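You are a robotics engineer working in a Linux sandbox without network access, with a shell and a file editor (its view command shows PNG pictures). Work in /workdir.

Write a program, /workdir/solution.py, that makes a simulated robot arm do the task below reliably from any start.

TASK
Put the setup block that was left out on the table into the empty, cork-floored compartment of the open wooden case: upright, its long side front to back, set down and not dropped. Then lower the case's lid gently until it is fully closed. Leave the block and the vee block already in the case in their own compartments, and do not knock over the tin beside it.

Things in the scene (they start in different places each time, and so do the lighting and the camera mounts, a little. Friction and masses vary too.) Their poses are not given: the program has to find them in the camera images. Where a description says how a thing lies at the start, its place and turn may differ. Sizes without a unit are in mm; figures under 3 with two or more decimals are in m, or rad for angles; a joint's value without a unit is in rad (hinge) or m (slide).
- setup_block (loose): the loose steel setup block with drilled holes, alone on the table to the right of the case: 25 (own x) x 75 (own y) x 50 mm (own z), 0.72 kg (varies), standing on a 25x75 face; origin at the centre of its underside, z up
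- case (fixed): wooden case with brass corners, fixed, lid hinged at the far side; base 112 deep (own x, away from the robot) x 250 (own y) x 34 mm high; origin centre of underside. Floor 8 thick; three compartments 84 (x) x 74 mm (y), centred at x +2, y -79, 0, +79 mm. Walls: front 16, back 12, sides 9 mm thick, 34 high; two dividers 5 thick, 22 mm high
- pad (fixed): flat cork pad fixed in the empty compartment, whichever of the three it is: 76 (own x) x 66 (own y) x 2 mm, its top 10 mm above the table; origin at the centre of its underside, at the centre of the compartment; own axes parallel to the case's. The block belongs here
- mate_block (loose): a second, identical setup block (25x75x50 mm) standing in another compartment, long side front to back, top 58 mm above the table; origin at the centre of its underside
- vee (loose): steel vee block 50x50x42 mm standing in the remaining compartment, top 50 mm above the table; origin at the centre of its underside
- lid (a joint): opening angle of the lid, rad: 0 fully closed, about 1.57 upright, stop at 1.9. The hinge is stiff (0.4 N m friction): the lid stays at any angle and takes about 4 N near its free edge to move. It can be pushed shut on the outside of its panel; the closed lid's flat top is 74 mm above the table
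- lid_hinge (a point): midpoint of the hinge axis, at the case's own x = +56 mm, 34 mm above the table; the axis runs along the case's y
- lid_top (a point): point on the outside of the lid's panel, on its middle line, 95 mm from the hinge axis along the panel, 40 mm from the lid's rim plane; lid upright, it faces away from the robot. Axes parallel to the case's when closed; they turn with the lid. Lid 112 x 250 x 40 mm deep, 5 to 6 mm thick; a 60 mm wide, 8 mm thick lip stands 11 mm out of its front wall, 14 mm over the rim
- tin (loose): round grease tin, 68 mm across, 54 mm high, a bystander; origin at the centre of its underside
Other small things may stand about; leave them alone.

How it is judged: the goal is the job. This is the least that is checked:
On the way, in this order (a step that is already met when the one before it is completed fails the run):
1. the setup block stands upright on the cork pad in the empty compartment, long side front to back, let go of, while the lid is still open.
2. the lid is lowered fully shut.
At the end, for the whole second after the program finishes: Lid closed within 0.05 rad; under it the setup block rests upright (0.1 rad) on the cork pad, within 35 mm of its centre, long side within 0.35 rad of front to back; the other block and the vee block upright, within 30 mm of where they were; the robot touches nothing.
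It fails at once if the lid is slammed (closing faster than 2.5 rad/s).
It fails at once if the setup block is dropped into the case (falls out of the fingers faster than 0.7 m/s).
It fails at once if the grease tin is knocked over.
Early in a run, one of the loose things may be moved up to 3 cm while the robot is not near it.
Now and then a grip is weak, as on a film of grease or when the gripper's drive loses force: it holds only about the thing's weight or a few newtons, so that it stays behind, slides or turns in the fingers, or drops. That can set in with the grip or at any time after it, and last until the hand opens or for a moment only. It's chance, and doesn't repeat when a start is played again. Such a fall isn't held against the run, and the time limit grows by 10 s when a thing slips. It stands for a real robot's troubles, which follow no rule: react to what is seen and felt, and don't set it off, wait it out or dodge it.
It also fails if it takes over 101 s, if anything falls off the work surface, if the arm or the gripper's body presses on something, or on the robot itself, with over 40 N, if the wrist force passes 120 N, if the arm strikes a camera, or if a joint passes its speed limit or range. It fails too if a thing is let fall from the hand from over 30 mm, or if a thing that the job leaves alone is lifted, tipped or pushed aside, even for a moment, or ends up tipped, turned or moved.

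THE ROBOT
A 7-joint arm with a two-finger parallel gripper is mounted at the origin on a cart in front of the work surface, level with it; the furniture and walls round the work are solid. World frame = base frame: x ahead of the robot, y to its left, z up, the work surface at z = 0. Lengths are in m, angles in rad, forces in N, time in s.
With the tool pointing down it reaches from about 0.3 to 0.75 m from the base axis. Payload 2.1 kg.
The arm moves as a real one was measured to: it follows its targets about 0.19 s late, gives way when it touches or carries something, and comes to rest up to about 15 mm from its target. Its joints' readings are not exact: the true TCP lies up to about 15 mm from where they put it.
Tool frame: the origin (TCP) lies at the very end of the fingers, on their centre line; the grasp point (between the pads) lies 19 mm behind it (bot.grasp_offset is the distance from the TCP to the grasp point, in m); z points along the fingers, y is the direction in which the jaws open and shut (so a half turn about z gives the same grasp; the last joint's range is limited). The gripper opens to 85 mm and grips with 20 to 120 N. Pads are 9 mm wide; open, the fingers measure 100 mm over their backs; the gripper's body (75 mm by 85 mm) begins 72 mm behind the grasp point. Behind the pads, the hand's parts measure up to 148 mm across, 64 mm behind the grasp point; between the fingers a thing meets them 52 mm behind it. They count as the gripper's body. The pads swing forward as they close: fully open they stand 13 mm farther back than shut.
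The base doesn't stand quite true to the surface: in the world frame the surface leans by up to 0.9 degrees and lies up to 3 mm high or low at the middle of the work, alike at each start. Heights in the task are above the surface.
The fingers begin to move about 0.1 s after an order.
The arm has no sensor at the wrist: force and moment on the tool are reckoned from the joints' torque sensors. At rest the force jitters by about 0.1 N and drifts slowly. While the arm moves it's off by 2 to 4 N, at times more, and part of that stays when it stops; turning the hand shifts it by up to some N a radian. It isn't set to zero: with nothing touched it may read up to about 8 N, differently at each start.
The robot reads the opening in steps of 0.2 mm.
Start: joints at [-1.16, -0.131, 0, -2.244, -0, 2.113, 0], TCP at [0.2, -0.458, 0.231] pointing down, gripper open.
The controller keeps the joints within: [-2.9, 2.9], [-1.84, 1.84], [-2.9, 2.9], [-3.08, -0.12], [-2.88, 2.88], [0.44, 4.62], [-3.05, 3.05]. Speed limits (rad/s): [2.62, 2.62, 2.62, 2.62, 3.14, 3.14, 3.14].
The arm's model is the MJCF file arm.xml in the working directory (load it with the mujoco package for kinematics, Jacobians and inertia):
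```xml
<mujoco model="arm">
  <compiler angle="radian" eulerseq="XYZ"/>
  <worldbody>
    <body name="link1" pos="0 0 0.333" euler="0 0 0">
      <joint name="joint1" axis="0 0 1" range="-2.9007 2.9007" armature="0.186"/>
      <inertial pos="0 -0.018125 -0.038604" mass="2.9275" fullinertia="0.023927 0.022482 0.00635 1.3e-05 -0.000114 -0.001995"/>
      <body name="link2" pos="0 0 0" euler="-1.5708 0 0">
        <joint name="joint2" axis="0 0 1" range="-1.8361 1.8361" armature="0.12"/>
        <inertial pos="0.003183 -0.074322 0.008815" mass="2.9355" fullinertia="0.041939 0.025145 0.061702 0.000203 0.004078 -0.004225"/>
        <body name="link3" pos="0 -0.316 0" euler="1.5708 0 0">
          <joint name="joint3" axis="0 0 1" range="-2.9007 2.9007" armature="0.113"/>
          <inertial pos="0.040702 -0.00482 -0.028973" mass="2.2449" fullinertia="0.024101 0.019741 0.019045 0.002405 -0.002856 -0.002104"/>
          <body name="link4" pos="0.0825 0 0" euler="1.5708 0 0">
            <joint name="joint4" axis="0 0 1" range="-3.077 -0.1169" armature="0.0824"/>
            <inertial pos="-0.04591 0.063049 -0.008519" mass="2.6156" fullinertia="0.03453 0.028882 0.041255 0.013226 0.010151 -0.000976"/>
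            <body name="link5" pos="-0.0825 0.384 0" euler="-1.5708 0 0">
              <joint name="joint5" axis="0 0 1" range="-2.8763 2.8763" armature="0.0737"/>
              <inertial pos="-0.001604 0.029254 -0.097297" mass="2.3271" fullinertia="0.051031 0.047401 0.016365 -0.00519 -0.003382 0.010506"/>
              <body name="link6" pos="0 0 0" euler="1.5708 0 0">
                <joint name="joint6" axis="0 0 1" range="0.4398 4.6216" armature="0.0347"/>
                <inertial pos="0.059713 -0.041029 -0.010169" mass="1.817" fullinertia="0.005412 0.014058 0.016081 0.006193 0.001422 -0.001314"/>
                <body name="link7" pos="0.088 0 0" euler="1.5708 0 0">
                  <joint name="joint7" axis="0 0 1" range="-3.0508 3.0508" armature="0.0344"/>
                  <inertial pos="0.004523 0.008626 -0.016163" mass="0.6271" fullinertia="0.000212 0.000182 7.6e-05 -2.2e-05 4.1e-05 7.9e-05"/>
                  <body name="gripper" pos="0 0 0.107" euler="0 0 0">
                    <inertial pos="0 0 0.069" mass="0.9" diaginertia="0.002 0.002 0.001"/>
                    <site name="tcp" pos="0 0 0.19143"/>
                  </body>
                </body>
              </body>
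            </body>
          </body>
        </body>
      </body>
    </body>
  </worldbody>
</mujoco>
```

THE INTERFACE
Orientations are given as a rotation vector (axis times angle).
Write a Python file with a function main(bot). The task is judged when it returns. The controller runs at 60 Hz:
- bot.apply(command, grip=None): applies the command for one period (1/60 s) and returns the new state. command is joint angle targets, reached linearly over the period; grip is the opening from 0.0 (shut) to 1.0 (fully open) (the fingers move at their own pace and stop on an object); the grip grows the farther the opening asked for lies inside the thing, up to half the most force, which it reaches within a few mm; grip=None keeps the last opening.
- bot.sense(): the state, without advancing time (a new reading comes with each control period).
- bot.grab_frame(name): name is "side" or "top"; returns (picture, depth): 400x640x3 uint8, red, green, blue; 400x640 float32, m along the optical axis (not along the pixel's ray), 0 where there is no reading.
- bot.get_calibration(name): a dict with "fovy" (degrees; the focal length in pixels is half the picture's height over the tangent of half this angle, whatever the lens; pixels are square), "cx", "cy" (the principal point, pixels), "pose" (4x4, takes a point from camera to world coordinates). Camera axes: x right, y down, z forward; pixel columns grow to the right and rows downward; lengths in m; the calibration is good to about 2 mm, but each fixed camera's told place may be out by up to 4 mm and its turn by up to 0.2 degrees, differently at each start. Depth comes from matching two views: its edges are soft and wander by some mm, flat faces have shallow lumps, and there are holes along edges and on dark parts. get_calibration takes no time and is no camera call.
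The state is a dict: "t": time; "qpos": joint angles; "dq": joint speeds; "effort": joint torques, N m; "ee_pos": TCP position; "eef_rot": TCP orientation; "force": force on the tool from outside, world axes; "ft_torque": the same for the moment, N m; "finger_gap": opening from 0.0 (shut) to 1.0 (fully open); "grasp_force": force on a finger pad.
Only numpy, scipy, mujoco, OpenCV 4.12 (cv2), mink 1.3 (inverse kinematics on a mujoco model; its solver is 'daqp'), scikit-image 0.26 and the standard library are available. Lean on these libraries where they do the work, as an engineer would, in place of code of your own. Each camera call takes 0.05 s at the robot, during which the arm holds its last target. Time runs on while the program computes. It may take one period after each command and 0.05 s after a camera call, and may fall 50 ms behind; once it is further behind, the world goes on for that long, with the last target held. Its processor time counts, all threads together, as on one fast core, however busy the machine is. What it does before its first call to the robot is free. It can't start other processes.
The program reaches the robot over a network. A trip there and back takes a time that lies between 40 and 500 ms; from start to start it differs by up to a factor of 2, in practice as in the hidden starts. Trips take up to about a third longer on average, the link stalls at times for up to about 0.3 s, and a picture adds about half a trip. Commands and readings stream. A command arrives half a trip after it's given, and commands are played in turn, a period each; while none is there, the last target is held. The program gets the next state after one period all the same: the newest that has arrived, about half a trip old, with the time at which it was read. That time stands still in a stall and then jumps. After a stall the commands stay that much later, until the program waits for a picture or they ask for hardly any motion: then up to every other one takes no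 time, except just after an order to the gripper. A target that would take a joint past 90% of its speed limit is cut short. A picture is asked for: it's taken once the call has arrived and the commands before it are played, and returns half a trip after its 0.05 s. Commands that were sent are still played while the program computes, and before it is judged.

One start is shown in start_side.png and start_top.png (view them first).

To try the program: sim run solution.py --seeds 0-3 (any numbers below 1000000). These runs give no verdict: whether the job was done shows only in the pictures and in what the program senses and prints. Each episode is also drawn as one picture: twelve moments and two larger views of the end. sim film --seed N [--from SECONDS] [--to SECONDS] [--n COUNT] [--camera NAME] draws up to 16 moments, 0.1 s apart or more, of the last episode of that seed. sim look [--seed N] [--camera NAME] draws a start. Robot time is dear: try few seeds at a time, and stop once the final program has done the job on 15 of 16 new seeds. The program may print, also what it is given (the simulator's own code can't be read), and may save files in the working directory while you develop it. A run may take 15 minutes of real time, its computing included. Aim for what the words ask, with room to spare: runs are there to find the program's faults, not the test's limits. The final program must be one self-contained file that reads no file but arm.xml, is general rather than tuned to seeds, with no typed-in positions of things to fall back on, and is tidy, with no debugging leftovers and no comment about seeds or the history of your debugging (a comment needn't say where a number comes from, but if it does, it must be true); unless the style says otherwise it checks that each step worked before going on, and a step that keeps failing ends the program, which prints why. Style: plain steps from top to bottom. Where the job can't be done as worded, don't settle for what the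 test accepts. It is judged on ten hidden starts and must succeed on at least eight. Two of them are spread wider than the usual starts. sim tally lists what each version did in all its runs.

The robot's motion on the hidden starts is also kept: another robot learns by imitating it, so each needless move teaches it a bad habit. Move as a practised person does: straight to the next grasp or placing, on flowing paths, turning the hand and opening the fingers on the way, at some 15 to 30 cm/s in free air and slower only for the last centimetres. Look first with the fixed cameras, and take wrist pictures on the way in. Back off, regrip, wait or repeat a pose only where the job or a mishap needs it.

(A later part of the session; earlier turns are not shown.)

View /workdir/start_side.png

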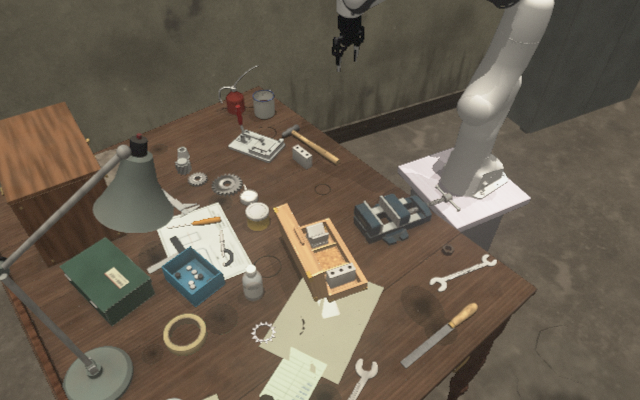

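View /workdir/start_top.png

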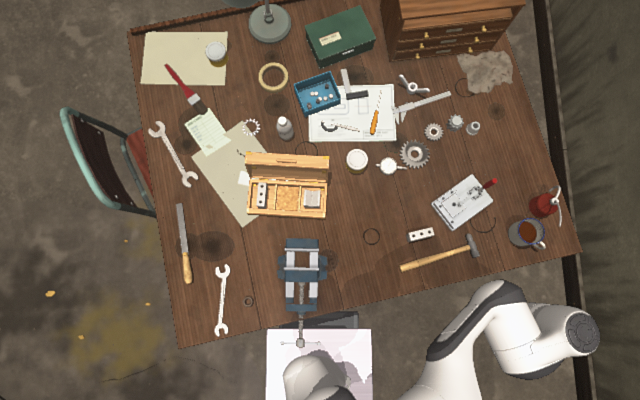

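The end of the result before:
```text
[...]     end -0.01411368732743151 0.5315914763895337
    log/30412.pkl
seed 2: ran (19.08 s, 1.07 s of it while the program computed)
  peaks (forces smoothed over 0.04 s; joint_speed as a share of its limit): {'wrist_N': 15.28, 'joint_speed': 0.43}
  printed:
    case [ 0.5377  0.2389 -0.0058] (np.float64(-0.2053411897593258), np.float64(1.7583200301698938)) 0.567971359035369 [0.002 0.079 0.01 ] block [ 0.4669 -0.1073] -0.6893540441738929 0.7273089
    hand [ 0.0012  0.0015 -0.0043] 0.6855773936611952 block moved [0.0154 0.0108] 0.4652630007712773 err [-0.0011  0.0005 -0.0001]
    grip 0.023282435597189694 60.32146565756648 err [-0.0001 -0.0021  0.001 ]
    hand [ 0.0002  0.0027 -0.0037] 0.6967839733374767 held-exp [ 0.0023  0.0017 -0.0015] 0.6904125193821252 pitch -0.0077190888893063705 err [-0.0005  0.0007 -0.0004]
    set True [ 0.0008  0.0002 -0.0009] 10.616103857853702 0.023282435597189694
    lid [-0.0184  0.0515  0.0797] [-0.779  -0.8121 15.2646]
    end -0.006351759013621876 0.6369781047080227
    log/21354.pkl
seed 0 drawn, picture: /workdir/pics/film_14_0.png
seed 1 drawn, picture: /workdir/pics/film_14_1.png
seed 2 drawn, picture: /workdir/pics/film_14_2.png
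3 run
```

View /workdir/pics/film_14_0.png

```bash
cd /workdir; cat > show.py <<'E'
import pickle,numpy as np,sys
np.set_printoptions(precision=1,suppress=True,linewidth=220)
d=pickle.load(open(f'log/{sys.argv[1]}.pkl','rb'));print([(p[0],p[3],p[2]['t']) for p in d['pics']])
a,b,st=[int(x) for x in sys.argv[2:5]]
for i,(c,g,q,gr,s,tr,off,ld) in list(enumerate(d['log']))[a:b:st]:
    print(i,f"{s['t']:.2f}",'goal',g*1e3,'tcp',s['ee_pos']*1e3,'trim',tr*1e3,'F',s['force'],'M',np.round(s['ft_torque']*10,1),f"gap {gr*85:.0f} {s['finger_gap']*85:.1f} gf {s['grasp_force']:.0f} ld {ld:.0f}")
E
python show.py 141416 0 1000 8
```

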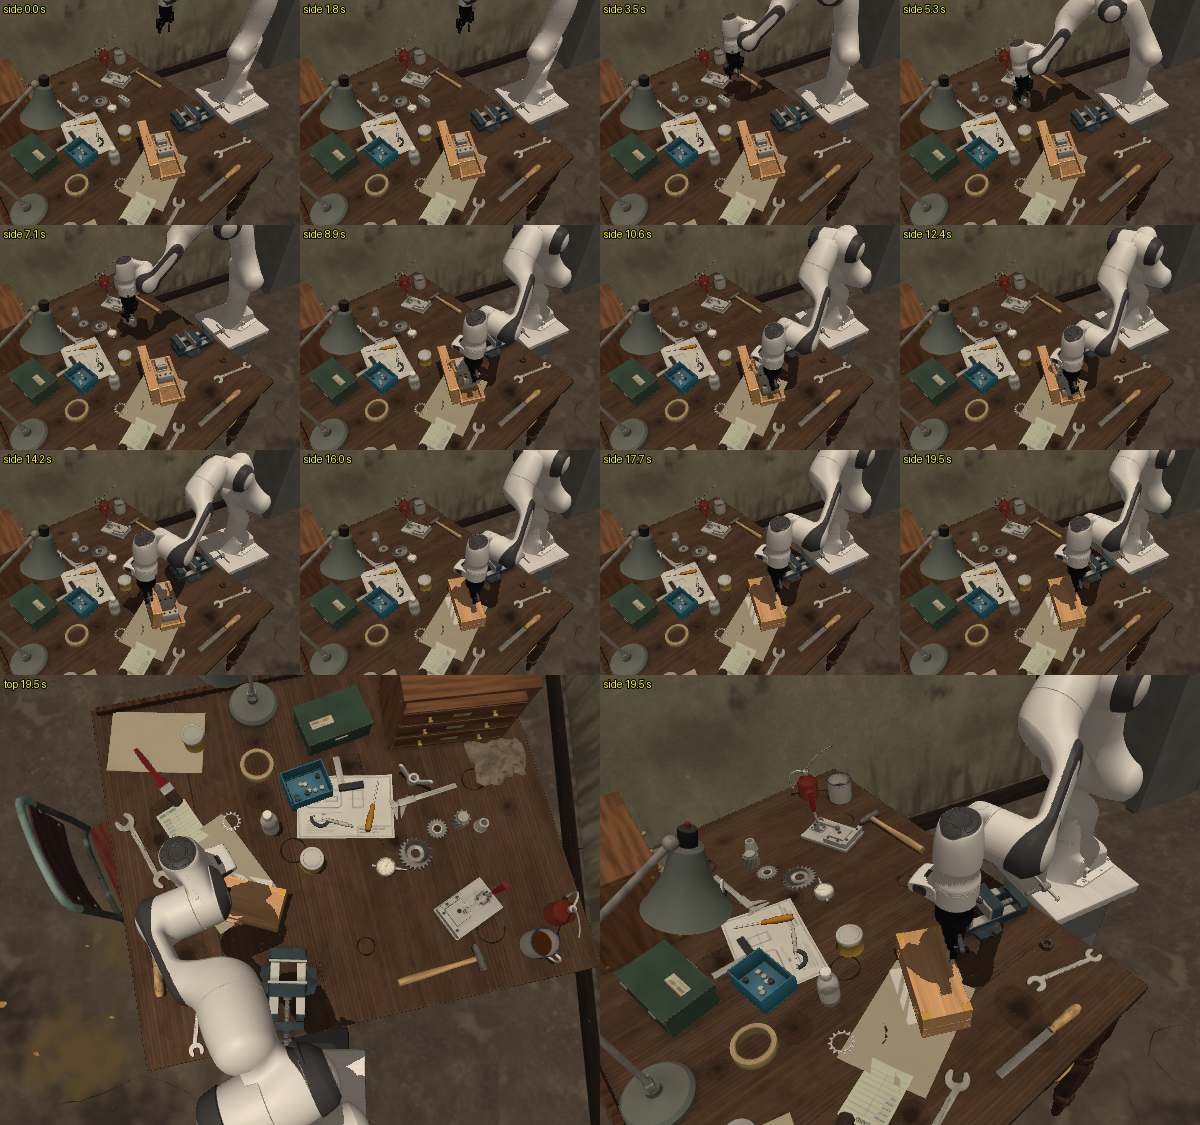

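```text
[('top', 0, 0.3333), ('side', 0, 0.8333), ('side', 135, 4.2), ('side', 399, 9.2333), ('side', 879, 17.6917)]
0 1.43 goal [ 199.7 -458.4  230.7] tcp [ 199.7 -458.4  230.7] trim [-0.  0. -0.] F [ 1.5  1.  -1.8] M [ 1.7 -1.7  0.5] gap 50 85.1 gf 0 ld 0
8 1.54 goal [ 200.5 -457.9  230.3] tcp [ 199.7 -458.4  230.7] trim [0. 0. 0.] F [ 1.5  1.  -1.8] M [ 1.5 -1.5  0.2] gap 50 85.1 gf 0 ld 0
16 1.75 goal [ 209.8 -452.4  226.7] tcp [ 199.7 -458.4  230.6] trim [0. 0. 0.] F [ 1.7  1.1 -1.9] M [ 1.7 -1.9  0.4] gap 50 85.1 gf 0 ld 0
24 1.87 goal [ 232.9 -438.5  217.7] tcp [ 199.7 -458.4  230.7] trim [0. 0. 0.] F [ 1.6  1.1 -2. ] M [ 1.6 -1.8  0.3] gap 50 82.5 gf 0 ld 0
32 2.00 goal [ 261.9 -421.   206.5] tcp [ 200.5 -457.5  230. ] trim [0. 0. 0.] F [ 0.4  0.5 -1.8] M [ 1.  -0.4  0.4] gap 50 63.0 gf 0 ld 0
40 2.12 goal [ 291.1 -403.4  195.1] tcp [ 209.  -451.6  226. ] trim [ 0.1 -0.1  0.1] F [-1.9  0.  -2.4] M [0.4 3.4 0.2] gap 50 50.2 gf 0 ld 0
48 2.23 goal [ 320.4 -385.8  183.7] tcp [ 227.3 -440.5  218.6] trim [ 0.3 -0.1  0.1] F [-2.2  0.7 -2.3] M [1.1 4.3 0.6] gap 50 50.0 gf 0 ld 0
56 2.38 goal [ 349.7 -368.2  172.3] tcp [ 260.5 -420.8  205.6] trim [ 0.5 -0.1  0.2] F [-1.1  0.4 -3.2] M [0.4 3.3 0.4] gap 50 50.0 gf 0 ld 0
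64 2.49 goal [ 378.9 -350.6  161. ] tcp [ 286.6 -405.2  195.5] trim [ 0.7 -0.2  0.3] F [-0.1  0.  -3.5] M [-0.3  1.5  0. ] gap 50 50.0 gf 0 ld 0
72 2.62 goal [ 408.2 -333.   149.6] tcp [ 316.  -387.6  184.2] trim [ 0.6 -0.3  0.5] F [ 0.4  0.5 -2.1] M [0.9 0.3 0.2] gap 50 50.0 gf 0 ld 0
80 2.76 goal [ 437.4 -315.3  138.2] tcp [ 344.7 -369.5  172.6] trim [ 0.8 -0.4  0.7] F [ 0.1  0.4 -2.5] M [0.4 0.8 0.2] gap 50 50.0 gf 0 ld 0
88 2.92 goal [ 466.7 -297.7  126.8] tcp [ 381.  -347.6  158.9] trim [ 1.  -0.5  0.8] F [ 0.8  0.8 -2.4] M [ 1.2 -0.1  0.3] gap 50 50.0 gf 0 ld 0
96 3.08 goal [ 496.  -280.1  115.4] tcp [ 413.6 -327.9  146.3] trim [ 1.1 -0.6  0.9] F [ 2.7  1.8 -3. ] M [ 2.3 -2.8  0.3] gap 50 50.0 gf 0 ld 0
104 3.22 goal [ 525.2 -262.5  104.1] tcp [ 434.2 -316.3  137.6] trim [ 1.3 -0.7  1. ] F [-0.1  0.  -1.8] M [0.2 0.6 0.2] gap 50 50.0 gf 0 ld 0
112 3.29 goal [ 553.6 -245.5   93. ] tcp [ 447.5 -309.2  133. ] trim [ 1.3 -0.8  1.2] F [-0.8  0.3 -1.3] M [0.5 1.3 0.5] gap 50 50.0 gf 0 ld 0
120 3.46 goal [ 573.2 -233.7   85.4] tcp [ 482.5 -288.8  121.2] trim [ 1.3 -0.8  1.3] F [-1.4  1.4 -0.9] M [2.4 2.6 0.7] gap 50 50.0 gf 0 ld 0
128 3.61 goal [ 579.  -230.1   83.1] tcp [ 516.3 -267.7  108.6] trim [ 1.1 -0.8  1.3] F [-0.6  0.3 -3.5] M [0.2 2.3 0.1] gap 50 50.0 gf 0 ld 0
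136 4.23 goal [ 579.3 -230.    83.1] tcp [ 578.8 -230.3   82. ] trim [ 1.1 -0.8  1.2] F [-0.5  1.8 -1.4] M [3.  1.3 0.6] gap 50 50.0 gf 0 ld 0
144 4.40 goal [ 579.6 -230.4   81.7] tcp [ 578.8 -230.2   82. ] trim [ 1.2 -0.8  1.3] F [-0.7  1.7 -1.6] M [2.8 1.4 0.9] gap 50 50.0 gf 0 ld 0
152 4.53 goal [ 581.8 -233.    72.4] tcp [ 578.8 -230.2   82. ] trim [ 1.3 -0.8  1.3] F [-0.4  1.9 -1.6] M [3.  1.  0.7] gap 50 50.0 gf 0 ld 0
160 4.63 goal [ 584.6 -236.3   56.4] tcp [ 578.9 -230.2   82. ] trim [ 1.4 -0.8  1.4] F [-0.5  1.9 -1.6] M [3.  1.3 0.9] gap 50 50.0 gf 0 ld 0
168 4.74 goal [ 585.3 -237.1   39.3] tcp [ 578.8 -230.3   82. ] trim [ 1.5 -0.8  1.4] F [-0.5  1.7 -1.5] M [2.9 1.2 0.8] gap 50 50.0 gf 0 ld 0
176 4.89 goal [ 585.3 -237.1   22.4] tcp [ 579.5 -230.7   78.4] trim [ 1.6 -0.9  1.5] F [-0.3  2.6 -0.6] M [4.4 0.8 1.1] gap 50 50.0 gf 0 ld 0
184 5.07 goal [ 585.3 -237.1   12. ] tcp [ 583.9 -234.8   61.4] trim [ 1.6 -0.9  1.5] F [ 1.   1.4 -0.8] M [ 2.7 -1.5  0.6] gap 50 50.0 gf 0 ld 0
192 5.13 goal [ 585.3 -237.1   10.4] tcp [ 584.7 -235.9   53. ] trim [ 1.6 -1.   1.4] F [ 0.7  1.  -0.9] M [ 1.9 -1.   0.7] gap 50 50.0 gf 0 ld 0
200 5.33 goal [ 585.3 -237.1   10.4] tcp [ 584.9 -236.3   26.4] trim [ 1.6 -1.1  1.4] F [ 0.9  1.8 -2.2] M [ 3.2 -0.8  0.7] gap 0 50.0 gf 0 ld 0
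208 5.49 goal [ 585.3 -237.1   10.4] tcp [ 584.7 -236.2   12.4] trim [ 1.6 -1.1  1.4] F [ 1.2  0.8 -1.6] M [ 1.4 -2.   0.3] gap 0 50.0 gf 0 ld 0
216 5.56 goal [ 585.3 -237.1   10.4] tcp [ 584.6 -236.1   10.5] trim [ 1.6 -1.1  1.4] F [ 1.3  0.8 -1.5] M [ 1.5 -1.8  0.3] gap 0 50.0 gf 0 ld 0
224 5.75 goal [ 585.3 -237.1   10.4] tcp [ 584.5 -236.1   10.1] trim [ 1.6 -1.1  1.4] F [ 1.3  0.8 -1.2] M [ 1.2 -2.   0.3] gap 0 40.4 gf 0 ld 0
232 5.88 goal [ 585.3 -237.1   10.4] tcp [ 585.6 -236.    10.9] trim [ 1.6 -1.1  1.4] F [ 3.4  1.5 -7.2] M [ 3.4 -7.6  0.3] gap 0 23.5 gf 59 ld 0
240 5.98 goal [ 585.3 -237.1   11.1] tcp [ 585.6 -236.    10.8] trim [ 1.6 -1.2  1.4] F [ 1.5  0.8 -1.6] M [ 1.  -2.   0.3] gap 0 23.5 gf 60 ld 4
248 6.13 goal [ 585.3 -237.1   19.6] tcp [ 585.6 -236.    10.8] trim [ 1.6 -1.4  1.4] F [ 1.6  1.1 -1.6] M [ 2.1 -2.1  0.3] gap 0 23.5 gf 60 ld 7
256 6.29 goal [ 584.7 -235.3   40.9] tcp [ 585.6 -236.    10.8] trim [ 1.5 -1.5  1.4] F [ 1.6  1.  -1.7] M [ 1.9 -2.2  0.3] gap 0 23.5 gf 60 ld 7
264 6.39 goal [ 581.6 -225.4   68.5] tcp [ 585.7 -236.1   10.9] trim [ 1.5 -1.7  1.4] F [ 0.4  1.6 -3.4] M [3.3 1.  0.4] gap 0 23.5 gf 60 ld 7
272 6.54 goal [ 574.9 -204.    90.3] tcp [ 585.6 -236.1   12.2] trim [ 1.4 -1.8  1.4] F [  1.4   0.9 -12.9] M [ 1.1 -1.8  0.2] gap 0 23.5 gf 59 ld 7
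280 6.66 goal [ 565.3 -173.7   98.1] tcp [ 585.  -235.8   21.7] trim [ 1.4 -1.9  1.4] F [  1.4   2.  -14.4] M [ 2.9 -1.5  0.7] gap 0 23.5 gf 59 ld 7
288 6.81 goal [ 554.6 -139.6   98.7] tcp [ 584.9 -232.2   49. ] trim [ 1.4 -2.1  1.3] F [  0.3  -0.2 -13.4] M [-0.3  1.   0.7] gap 0 23.5 gf 59 ld 7
296 6.89 goal [ 543.8 -105.2   98.7] tcp [ 583.6 -224.4   66.7] trim [ 1.2 -2.2  1.5] F [  1.4  -0.2 -10.8] M [-0.4 -1.1  0.9] gap 0 23.5 gf 59 ld 7
304 7.09 goal [533.  -70.9  98.8] tcp [ 573.1 -183.9   92.2] trim [ 0.9 -2.5  1.8] F [ 0.3  0.1 -9.5] M [-0.2  0.2  0.2] gap 0 23.5 gf 59 ld 7
312 7.22 goal [522.2 -36.6  98.9] tcp [ 562.7 -150.2   94.3] trim [ 0.3 -2.8  2.3] F [  0.9   1.5 -10.9] M [ 2.3 -0.8  0.5] gap 0 23.5 gf 59 ld 7
320 7.33 goal [512.   -2.2  99. ] tcp [ 552.4 -118.7   93.3] trim [-0.2 -3.1  3. ] F [ -0.6  -0.6 -11.6] M [-1.9  1.6 -0.3] gap 0 23.5 gf 59 ld 7
328 7.49 goal [508.1  32.2  98.8] tcp [538.3 -77.7  92.2] trim [-0.7 -3.2  3.8] F [ -0.4   0.6 -10.8] M [0.6 0.8 0.2] gap 0 23.5 gf 59 ld 7
336 7.62 goal [514.3  66.6  98.1] tcp [527.5 -46.   92.6] trim [-1.  -3.2  4.7] F [ -0.5   0.5 -11.5] M [-0.   1.2  0.4] gap 0 23.5 gf 59 ld 7
344 7.74 goal [524.6 101.   97.3] tcp [516.9 -14.3  93.5] trim [-1.3 -3.2  5.5] F [ -2.2   0.8 -11.6] M [0.4 4.2 0.7] gap 0 23.5 gf 59 ld 7
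352 7.88 goal [535.1 135.4  96.4] tcp [509.3  20.   94.5] trim [-1.4 -3.3  6.1] F [ -4.   -0.6 -10.1] M [-1.6  6.7  0.6] gap 0 23.5 gf 59 ld 7
360 8.02 goal [545.6 169.8  95.5] tcp [510.8  55.2  95.8] trim [-1.5 -3.3  6.6] F [ -4.6  -0.5 -10.5] M [-1.   7.9  1.3] gap 0 23.5 gf 59 ld 7
368 8.10 goal [556.1 204.2  94.7] tcp [514.7  74.6  97.1] trim [-1.4 -3.4  6.9] F [ -3.9   0.3 -11. ] M [-0.1  7.1  1.1] gap 0 23.5 gf 59 ld 7
376 8.28 goal [566.2 237.3  93.8] tcp [528.1 118.9  99.8] trim [-1.1 -3.5  6.8] F [-5.2 -1.1 -9.8] M [-2.2  9.   1.7] gap 0 23.5 gf 59 ld 7
384 8.41 goal [573.  259.4  93.3] tcp [538.  150.9 100.1] trim [-0.9 -3.5  6.3] F [ -5.6  -1.  -10.4] M [-2.3  9.8  2. ] gap 0 23.5 gf 59 ld 7
392 8.52 goal [574.9 265.6  93.1] tcp [546.6 179.   99.7] trim [-0.7 -3.7  5.7] F [ -4.5  -1.5 -10.6] M [-2.9  8.   1.5] gap 0 23.5 gf 59 ld 7
400 9.27 goal [574.9 265.8  93.1] tcp [572.6 261.8  93.8] trim [-0.5 -3.8  5.3] F [-5.7 -1.2 -9.6] M [-2.  10.   2.1] gap 0 23.5 gf 59 ld 7
408 9.39 goal [575.1 265.9  92.3] tcp [572.6 261.7  93.8] trim [-0.4 -3.9  5.2] F [-5.6 -1.2 -9.7] M [-2.2  9.6  2.1] gap 0 23.5 gf 59 ld 7
416 9.52 goal [576.3 266.5  86.3] tcp [572.6 261.8  93.8] trim [-0.3 -4.   5.1] F [-5.6 -1.4 -9.9] M [-2.5  9.8  2.1] gap 0 23.5 gf 59 ld 7
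424 9.62 goal [578.2 267.6  76.2] tcp [572.6 261.8  93.8] trim [-0.2 -4.1  5. ] F [-5.6 -1.3 -9.8] M [-2.5  9.8  2. ] gap 0 23.5 gf 59 ld 7
432 9.77 goal [579.1 268.1  65.7] tcp [572.5 261.7  93.7] trim [-0.1 -4.3  5. ] F [-5.8 -1.4 -9.3] M [-2.5  9.9  2.1] gap 0 23.5 gf 59 ld 7
440 9.86 goal [579.1 268.1  55.4] tcp [572.2 261.6  92.2] trim [ 0.1 -4.4  5. ] F [-5.7 -1.1 -8.3] M [-1.5  9.6  2. ] gap 0 23.5 gf 59 ld 7
448 10.07 goal [579.  268.1  47.1] tcp [574.7 262.7  79.8] trim [ 0.4 -4.   5.1] F [-5.6 -0.8 -8.6] M [-0.8  9.6  2.2] gap 0 23.5 gf 59 ld 7
456 10.18 goal [578.9 268.1  40.3] tcp [575.8 263.3  70.3] trim [ 0.8 -3.4  5.2] F [-4.4 -0.1 -8.7] M [0.3 7.3 1.8] gap 0 23.5 gf 59 ld 7
464 10.32 goal [578.9 268.1  33.7] tcp [576.2 263.4  58.7] trim [ 1.2 -2.8  5.2] F [-4.4 -0.5 -8.8] M [-0.4  7.3  1.6] gap 0 23.5 gf 59 ld 7
472 10.46 goal [578.8 268.1  27. ] tcp [576.4 263.5  49.7] trim [ 1.5 -2.2  5.3] F [-4.4  0.3 -9.7] M [0.8 7.4 1.8] gap 0 23.5 gf 59 ld 7
480 10.58 goal [578.7 268.1  20.6] tcp [576.5 263.6  43. ] trim [ 1.9 -1.6  5.3] F [-4.8  0.4 -9.1] M [1.1 8.  2.1] gap 0 23.5 gf 59 ld 7
488 10.72 goal [578.7 268.1  16.9] tcp [576.9 263.7  36.3] trim [ 2.2 -0.9  5.3] F [-4.6 -0.  -8.3] M [0.7 7.7 1.9] gap 0 23.5 gf 59 ld 7
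496 10.87 goal [578.7 268.1  16.4] tcp [577.6 264.   29.7] trim [ 2.4 -0.4  5.3] F [-5.2  0.3 -7.9] M [1.5 8.7 2.2] gap 0 23.5 gf 59 ld 7
504 10.99 goal [578.7 268.1  16.4] tcp [578.1 264.3  23.7] trim [ 2.4 -0.3  5.3] F [-4.5  0.5 -9.6] M [0.9 7.6 2. ] gap 0 23.5 gf 59 ld 4
512 11.11 goal [578.7 268.1  16.4] tcp [578.9 264.6  20.9] trim [ 2.4 -0.3  5.3] F [-4.8 -0.  -9.9] M [-0.4  8.2  2.3] gap 40 23.5 gf 59 ld 0
520 11.23 goal [578.7 268.1  16.4] tcp [579.8 265.1  20.9] trim [ 2.4 -0.3  5.3] F [ -5.8  -0.3 -10.5] M [-0.9 10.5  2.3] gap 40 23.5 gf 59 ld 0
528 11.39 goal [578.7 268.1  16.4] tcp [579.8 265.1  20.6] trim [ 2.4 -0.3  5.3] F [-6.  -0.9 -6.6] M [-2.3 11.5  2.7] gap 40 23.5 gf 59 ld 0
536 11.53 goal [578.7 268.1  16.4] tcp [579.8 265.   20.5] trim [ 2.4 -0.3  5.3] F [-6.3 -1.2 -2.6] M [-2.9 13.2  2.7] gap 40 23.5 gf 60 ld 0
544 11.64 goal [578.7 268.1  16.4] tcp [579.5 264.9  19.9] trim [ 2.4 -0.3  5.3] F [-6.3 -0.5 -2.1] M [-1.1 11.3  2.4] gap 40 35.6 gf 0 ld 0
552 11.74 goal [578.7 268.1  17.6] tcp [579.5 264.9  19.9] trim [ 2.4 -0.3  5.3] F [-5.7 -0.4 -2.2] M [-1.1 10.3  2.3] gap 40 40.1 gf 0 ld 0
560 11.91 goal [578.8 268.1  27.6] tcp [579.5 264.9  19.9] trim [ 2.4 -0.3  5.3] F [-5.5 -0.4 -2.3] M [-0.8  9.7  2.3] gap 40 40.1 gf 0 ld 0
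568 12.04 goal [579.  268.1  50.4] tcp [579.5 264.9  19.9] trim [ 2.4 -0.3  5.3] F [-5.4 -0.3 -2.2] M [-0.9  9.6  2.2] gap 40 40.1 gf 0 ld 0
576 12.19 goal [579.4 268.2  80.8] tcp [579.5 265.   19.9] trim [ 2.4 -0.3  5.3] F [-5.3 -0.4 -2.5] M [-1.3  9.8  2.2] gap 0 40.1 gf 0 ld 0
584 12.32 goal [580.6 267.2 114.9] tcp [580.1 265.2  22.6] trim [ 2.4 -0.3  5.3] F [-5.5  0.5 -4.6] M [-0.  10.3  2.4] gap 0 40.1 gf 0 ld 0
592 12.47 goal [587.7 258.6 145.1] tcp [581.2 265.7  40.3] trim [ 2.4 -0.3  5.3] F [-4.8  0.1 -5.3] M [-1.3  9.1  2.1] gap 0 40.1 gf 0 ld 0
600 12.60 goal [605.1 241.1 165.7] tcp [583.5 266.7  68.8] trim [ 2.4 -0.3  5.3] F [-3.8  0.8 -4.4] M [0.1 7.7 1.8] gap 0 40.1 gf 0 ld 0
608 12.70 goal [632.3 226.1 174. ] tcp [584.9 267.4  94.6] trim [ 2.4 -0.3  5.3] F [-4.4  0.4 -4.2] M [-0.9  8.6  1.9] gap 0 26.7 gf 0 ld 0
616 12.85 goal [665.2 216.6 172.8] tcp [588.9 264.2 133. ] trim [ 2.4 -0.3  5.3] F [-5.2  1.5 -2.6] M [0.7 9.  1.9] gap 0 4.3 gf 0 ld 0
624 12.98 goal [690.  210.3 164.3] tcp [601.4 250.  159.2] trim [ 2.4 -0.3  5.3] F [-5.1  0.6 -2.6] M [-0.5  9.1  1.9] gap 0 0.0 gf 0 ld 0
632 13.13 goal [698.1 208.3 145.5] tcp [626.7 229.4 176.2] trim [ 2.4 -0.3  5.3] F [-6.8 -0.1 -1.5] M [-0.5 11.5  2.7] gap 0 0.0 gf 0 ld 0
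640 13.26 goal [696.7 208.5 124.8] tcp [655.8 217.9 180.2] trim [ 2.4 -0.3  5.3] F [-6.9 -1.  -2.6] M [-2.5 12.8  3. ] gap 0 0.0 gf 0 ld 0
648 13.40 goal [689.4 210.3 113.9] tcp [685.8 209.8 174.6] trim [ 2.4 -0.3  5.3] F [-6.6  0.1 -0.4] M [ 0.2 12.8  3.9] gap 0 0.0 gf 0 ld 0
656 13.52 goal [677.4 213.3 112.5] tcp [696.3 206.5 159.5] trim [ 2.4 -0.3  5.3] F [-5.6  0.8  0.1] M [ 1.9 10.4  3.3] gap 0 0.0 gf 0 ld 0
664 13.64 goal [665.  216.4 115. ] tcp [698.5 206.4 138.1] trim [ 2.4 -0.3  5.3] F [-4.4 -1.7 -2.1] M [-3.3  8.2  1.7] gap 0 0.0 gf 0 ld 0
672 13.79 goal [652.8 219.5 118.8] tcp [694.4 207.2 118.9] trim [ 2.4 -0.3  5.3] F [-3.  -0.4 -1.9] M [-0.6  5.4  1.4] gap 0 0.0 gf 0 ld 0
680 13.92 goal [640.1 222.6 121.3] tcp [686.5 210.  111.7] trim [ 2.4 -0.3  5.3] F [ 0.6 -2.7  1.6] M [-7.9 -8.4  1.8] gap 0 0.0 gf 5 ld 0
688 14.04 goal [627.3 225.8 122. ] tcp [683.3 211.2 113.5] trim [ 2.4 -0.3  5.3] F [ 1.1 -0.7 -3.2] M [-3.1 -5.5  1.9] gap 0 0.0 gf 2 ld 0
696 14.10 goal [614.5 229.  120.9] tcp [680.2 212.1 114.9] trim [ 2.4 -0.3  5.3] F [ 1.  -1.  -3.2] M [-3.8 -5.2  1.8] gap 0 0.0 gf 2 ld 0
704 14.25 goal [602.  232.1 117.9] tcp [669.1 215.  119.1] trim [ 2.4 -0.3  5.3] F [ 1.3 -2.  -2.7] M [-6.5 -6.8  1.6] gap 0 0.0 gf 3 ld 0
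712 14.43 goal [589.9 235.1 113.3] tcp [652.6 219.4 123.1] trim [ 2.4 -0.3  5.3] F [ 2.  -4.4 -2.2] M [-12.5  -9.1   1.1] gap 0 0.0 gf 3 ld 0
720 14.57 goal [578.7 237.9 106.9] tcp [640.2 222.5 124.8] trim [ 2.4 -0.3  5.3] F [ 1.5 -3.8 -1. ] M [-10.5  -7.8   1.2] gap 0 0.0 gf 3 ld 0
728 14.71 goal [568.3 240.5  99.1] tcp [627.6 225.8 124.7] trim [ 2.4 -0.3  5.3] F [ 0.8 -3.  -0.8] M [-9.5 -5.6  1.5] gap 0 0.0 gf 3 ld 0
736 14.84 goal [559.1 242.7  89.8] tcp [614.1 229.3 122.5] trim [ 2.4 -0.3  5.3] F [ 0.4 -3.   0.9] M [-8.6 -4.1  1.2] gap 0 0.0 gf 3 ld 0
744 15.00 goal [551.3 244.7  79.4] tcp [597.9 233.5 116.5] trim [ 2.4 -0.3  5.3] F [-1.  -2.1  1.1] M [-6.4 -0.7  1.4] gap 0 0.0 gf 2 ld 0
752 15.13 goal [545.9 246.   69.1] tcp [585.2 236.9 108.8] trim [ 2.4 -0.3  5.3] F [-2.8 -2.1  2.1] M [-5.6  2.8  1.8] gap 0 0.0 gf 2 ld 0
760 15.27 goal [543.9 246.4  60.9] tcp [574.1 239.8  98.9] trim [ 2.4 -0.3  5.3] F [-2.5 -1.8  1.8] M [-4.2  2.4  1.6] gap 0 0.0 gf 2 ld 0
768 15.37 goal [543.7 246.5  54.4] tcp [567.  241.7  90.6] trim [ 2.4 -0.3  5.3] F [-1.8 -1.7  0. ] M [-4.3  0.9  1.4] gap 0 0.0 gf 1 ld 0
776 15.53 goal [543.6 246.5  50.1] tcp [557.6 244.   78.2] trim [ 2.4 -0.3  5.3] F [-2.8 -1.3 -0.3] M [-2.6  2.7  1.6] gap 0 -0.0 gf 1 ld 0
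784 15.66 goal [543.6 246.5  48.8] tcp [556.9 244.2  77.8] trim [ 2.4 -0.3  5.3] F [-4.1 -3.2  9.9] M [-8.3  8.7  1.5] gap 0 -0.0 gf 6 ld 0
792 15.79 goal [543.6 246.5  48.8] tcp [556.9 244.2  77.7] trim [ 2.4 -0.3  5.3] F [-4.9 -3.7 12.7] M [-10.9  11.5   1.7] gap 0 0.0 gf 8 ld 0
800 15.88 goal [543.6 246.5  48.8] tcp [556.8 244.2  77.6] trim [ 2.4 -0.3  5.3] F [-5.6 -3.7 14. ] M [-10.5  13.3   1.6] gap 0 0.0 gf 8 ld 0
808 16.07 goal [543.6 246.5  48.8] tcp [556.9 244.2  77.6] trim [ 2.4 -0.3  5.3] F [-5.7 -3.6 13.8] M [-10.4  13.5   1.6] gap 0 0.0 gf 8 ld 0
816 16.17 goal [543.6 246.5  48.8] tcp [556.8 244.2  77.6] trim [ 2.4 -0.3  5.3] F [-5.7 -3.6 13.9] M [-10.4  13.4   1.6] gap 0 0.0 gf 8 ld 0
824 16.27 goal [543.6 246.5  49.9] tcp [556.9 244.2  77.7] trim [ 2.4 -0.3  5.3] F [-5.7 -3.7 14. ] M [-10.5  13.5   1.7] gap 0 0.0 gf 8 ld 0
832 16.40 goal [543.7 246.5  60. ] tcp [556.9 244.2  77.7] trim [ 2.4 -0.3  5.3] F [-5.8 -3.6 13.9] M [-10.4  13.6   1.7] gap 0 0.0 gf 8 ld 0
840 16.55 goal [544.  246.5  82.2] tcp [556.9 244.2  77.7] trim [ 2.4 -0.3  5.3] F [-5.7 -3.5 13.9] M [-10.3  13.4   1.8] gap 0 0.0 gf 8 ld 0
848 16.70 goal [544.2 246.5 108.8] tcp [556.9 244.2  77.7] trim [ 2.4 -0.3  5.3] F [-5.2 -3.4 11.5] M [-9.8 11.8  1.7] gap 0 0.0 gf 7 ld 0
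856 16.84 goal [544.5 246.5 134.4] tcp [556.9 244.2  78.1] trim [ 2.4 -0.3  5.3] F [-1.8 -1.3 -0.9] M [-3.6  2.2  1.5] gap 0 -0.0 gf 1 ld 0
864 16.99 goal [544.7 246.5 151.7] tcp [551.9 243.4  81.8] trim [ 2.4 -0.3  5.3] F [-3.2 -1.5 -5.2] M [-3.7  6.3  0.8] gap 0 0.0 gf 0 ld 0
872 17.12 goal [544.8 246.5 156.6] tcp [549.6 243.5  96.7] trim [ 2.4 -0.3  5.3] F [-4.4 -0.2 -4.2] M [-1.1  8.4  1.7] gap 0 0.0 gf 0 ld 0
```

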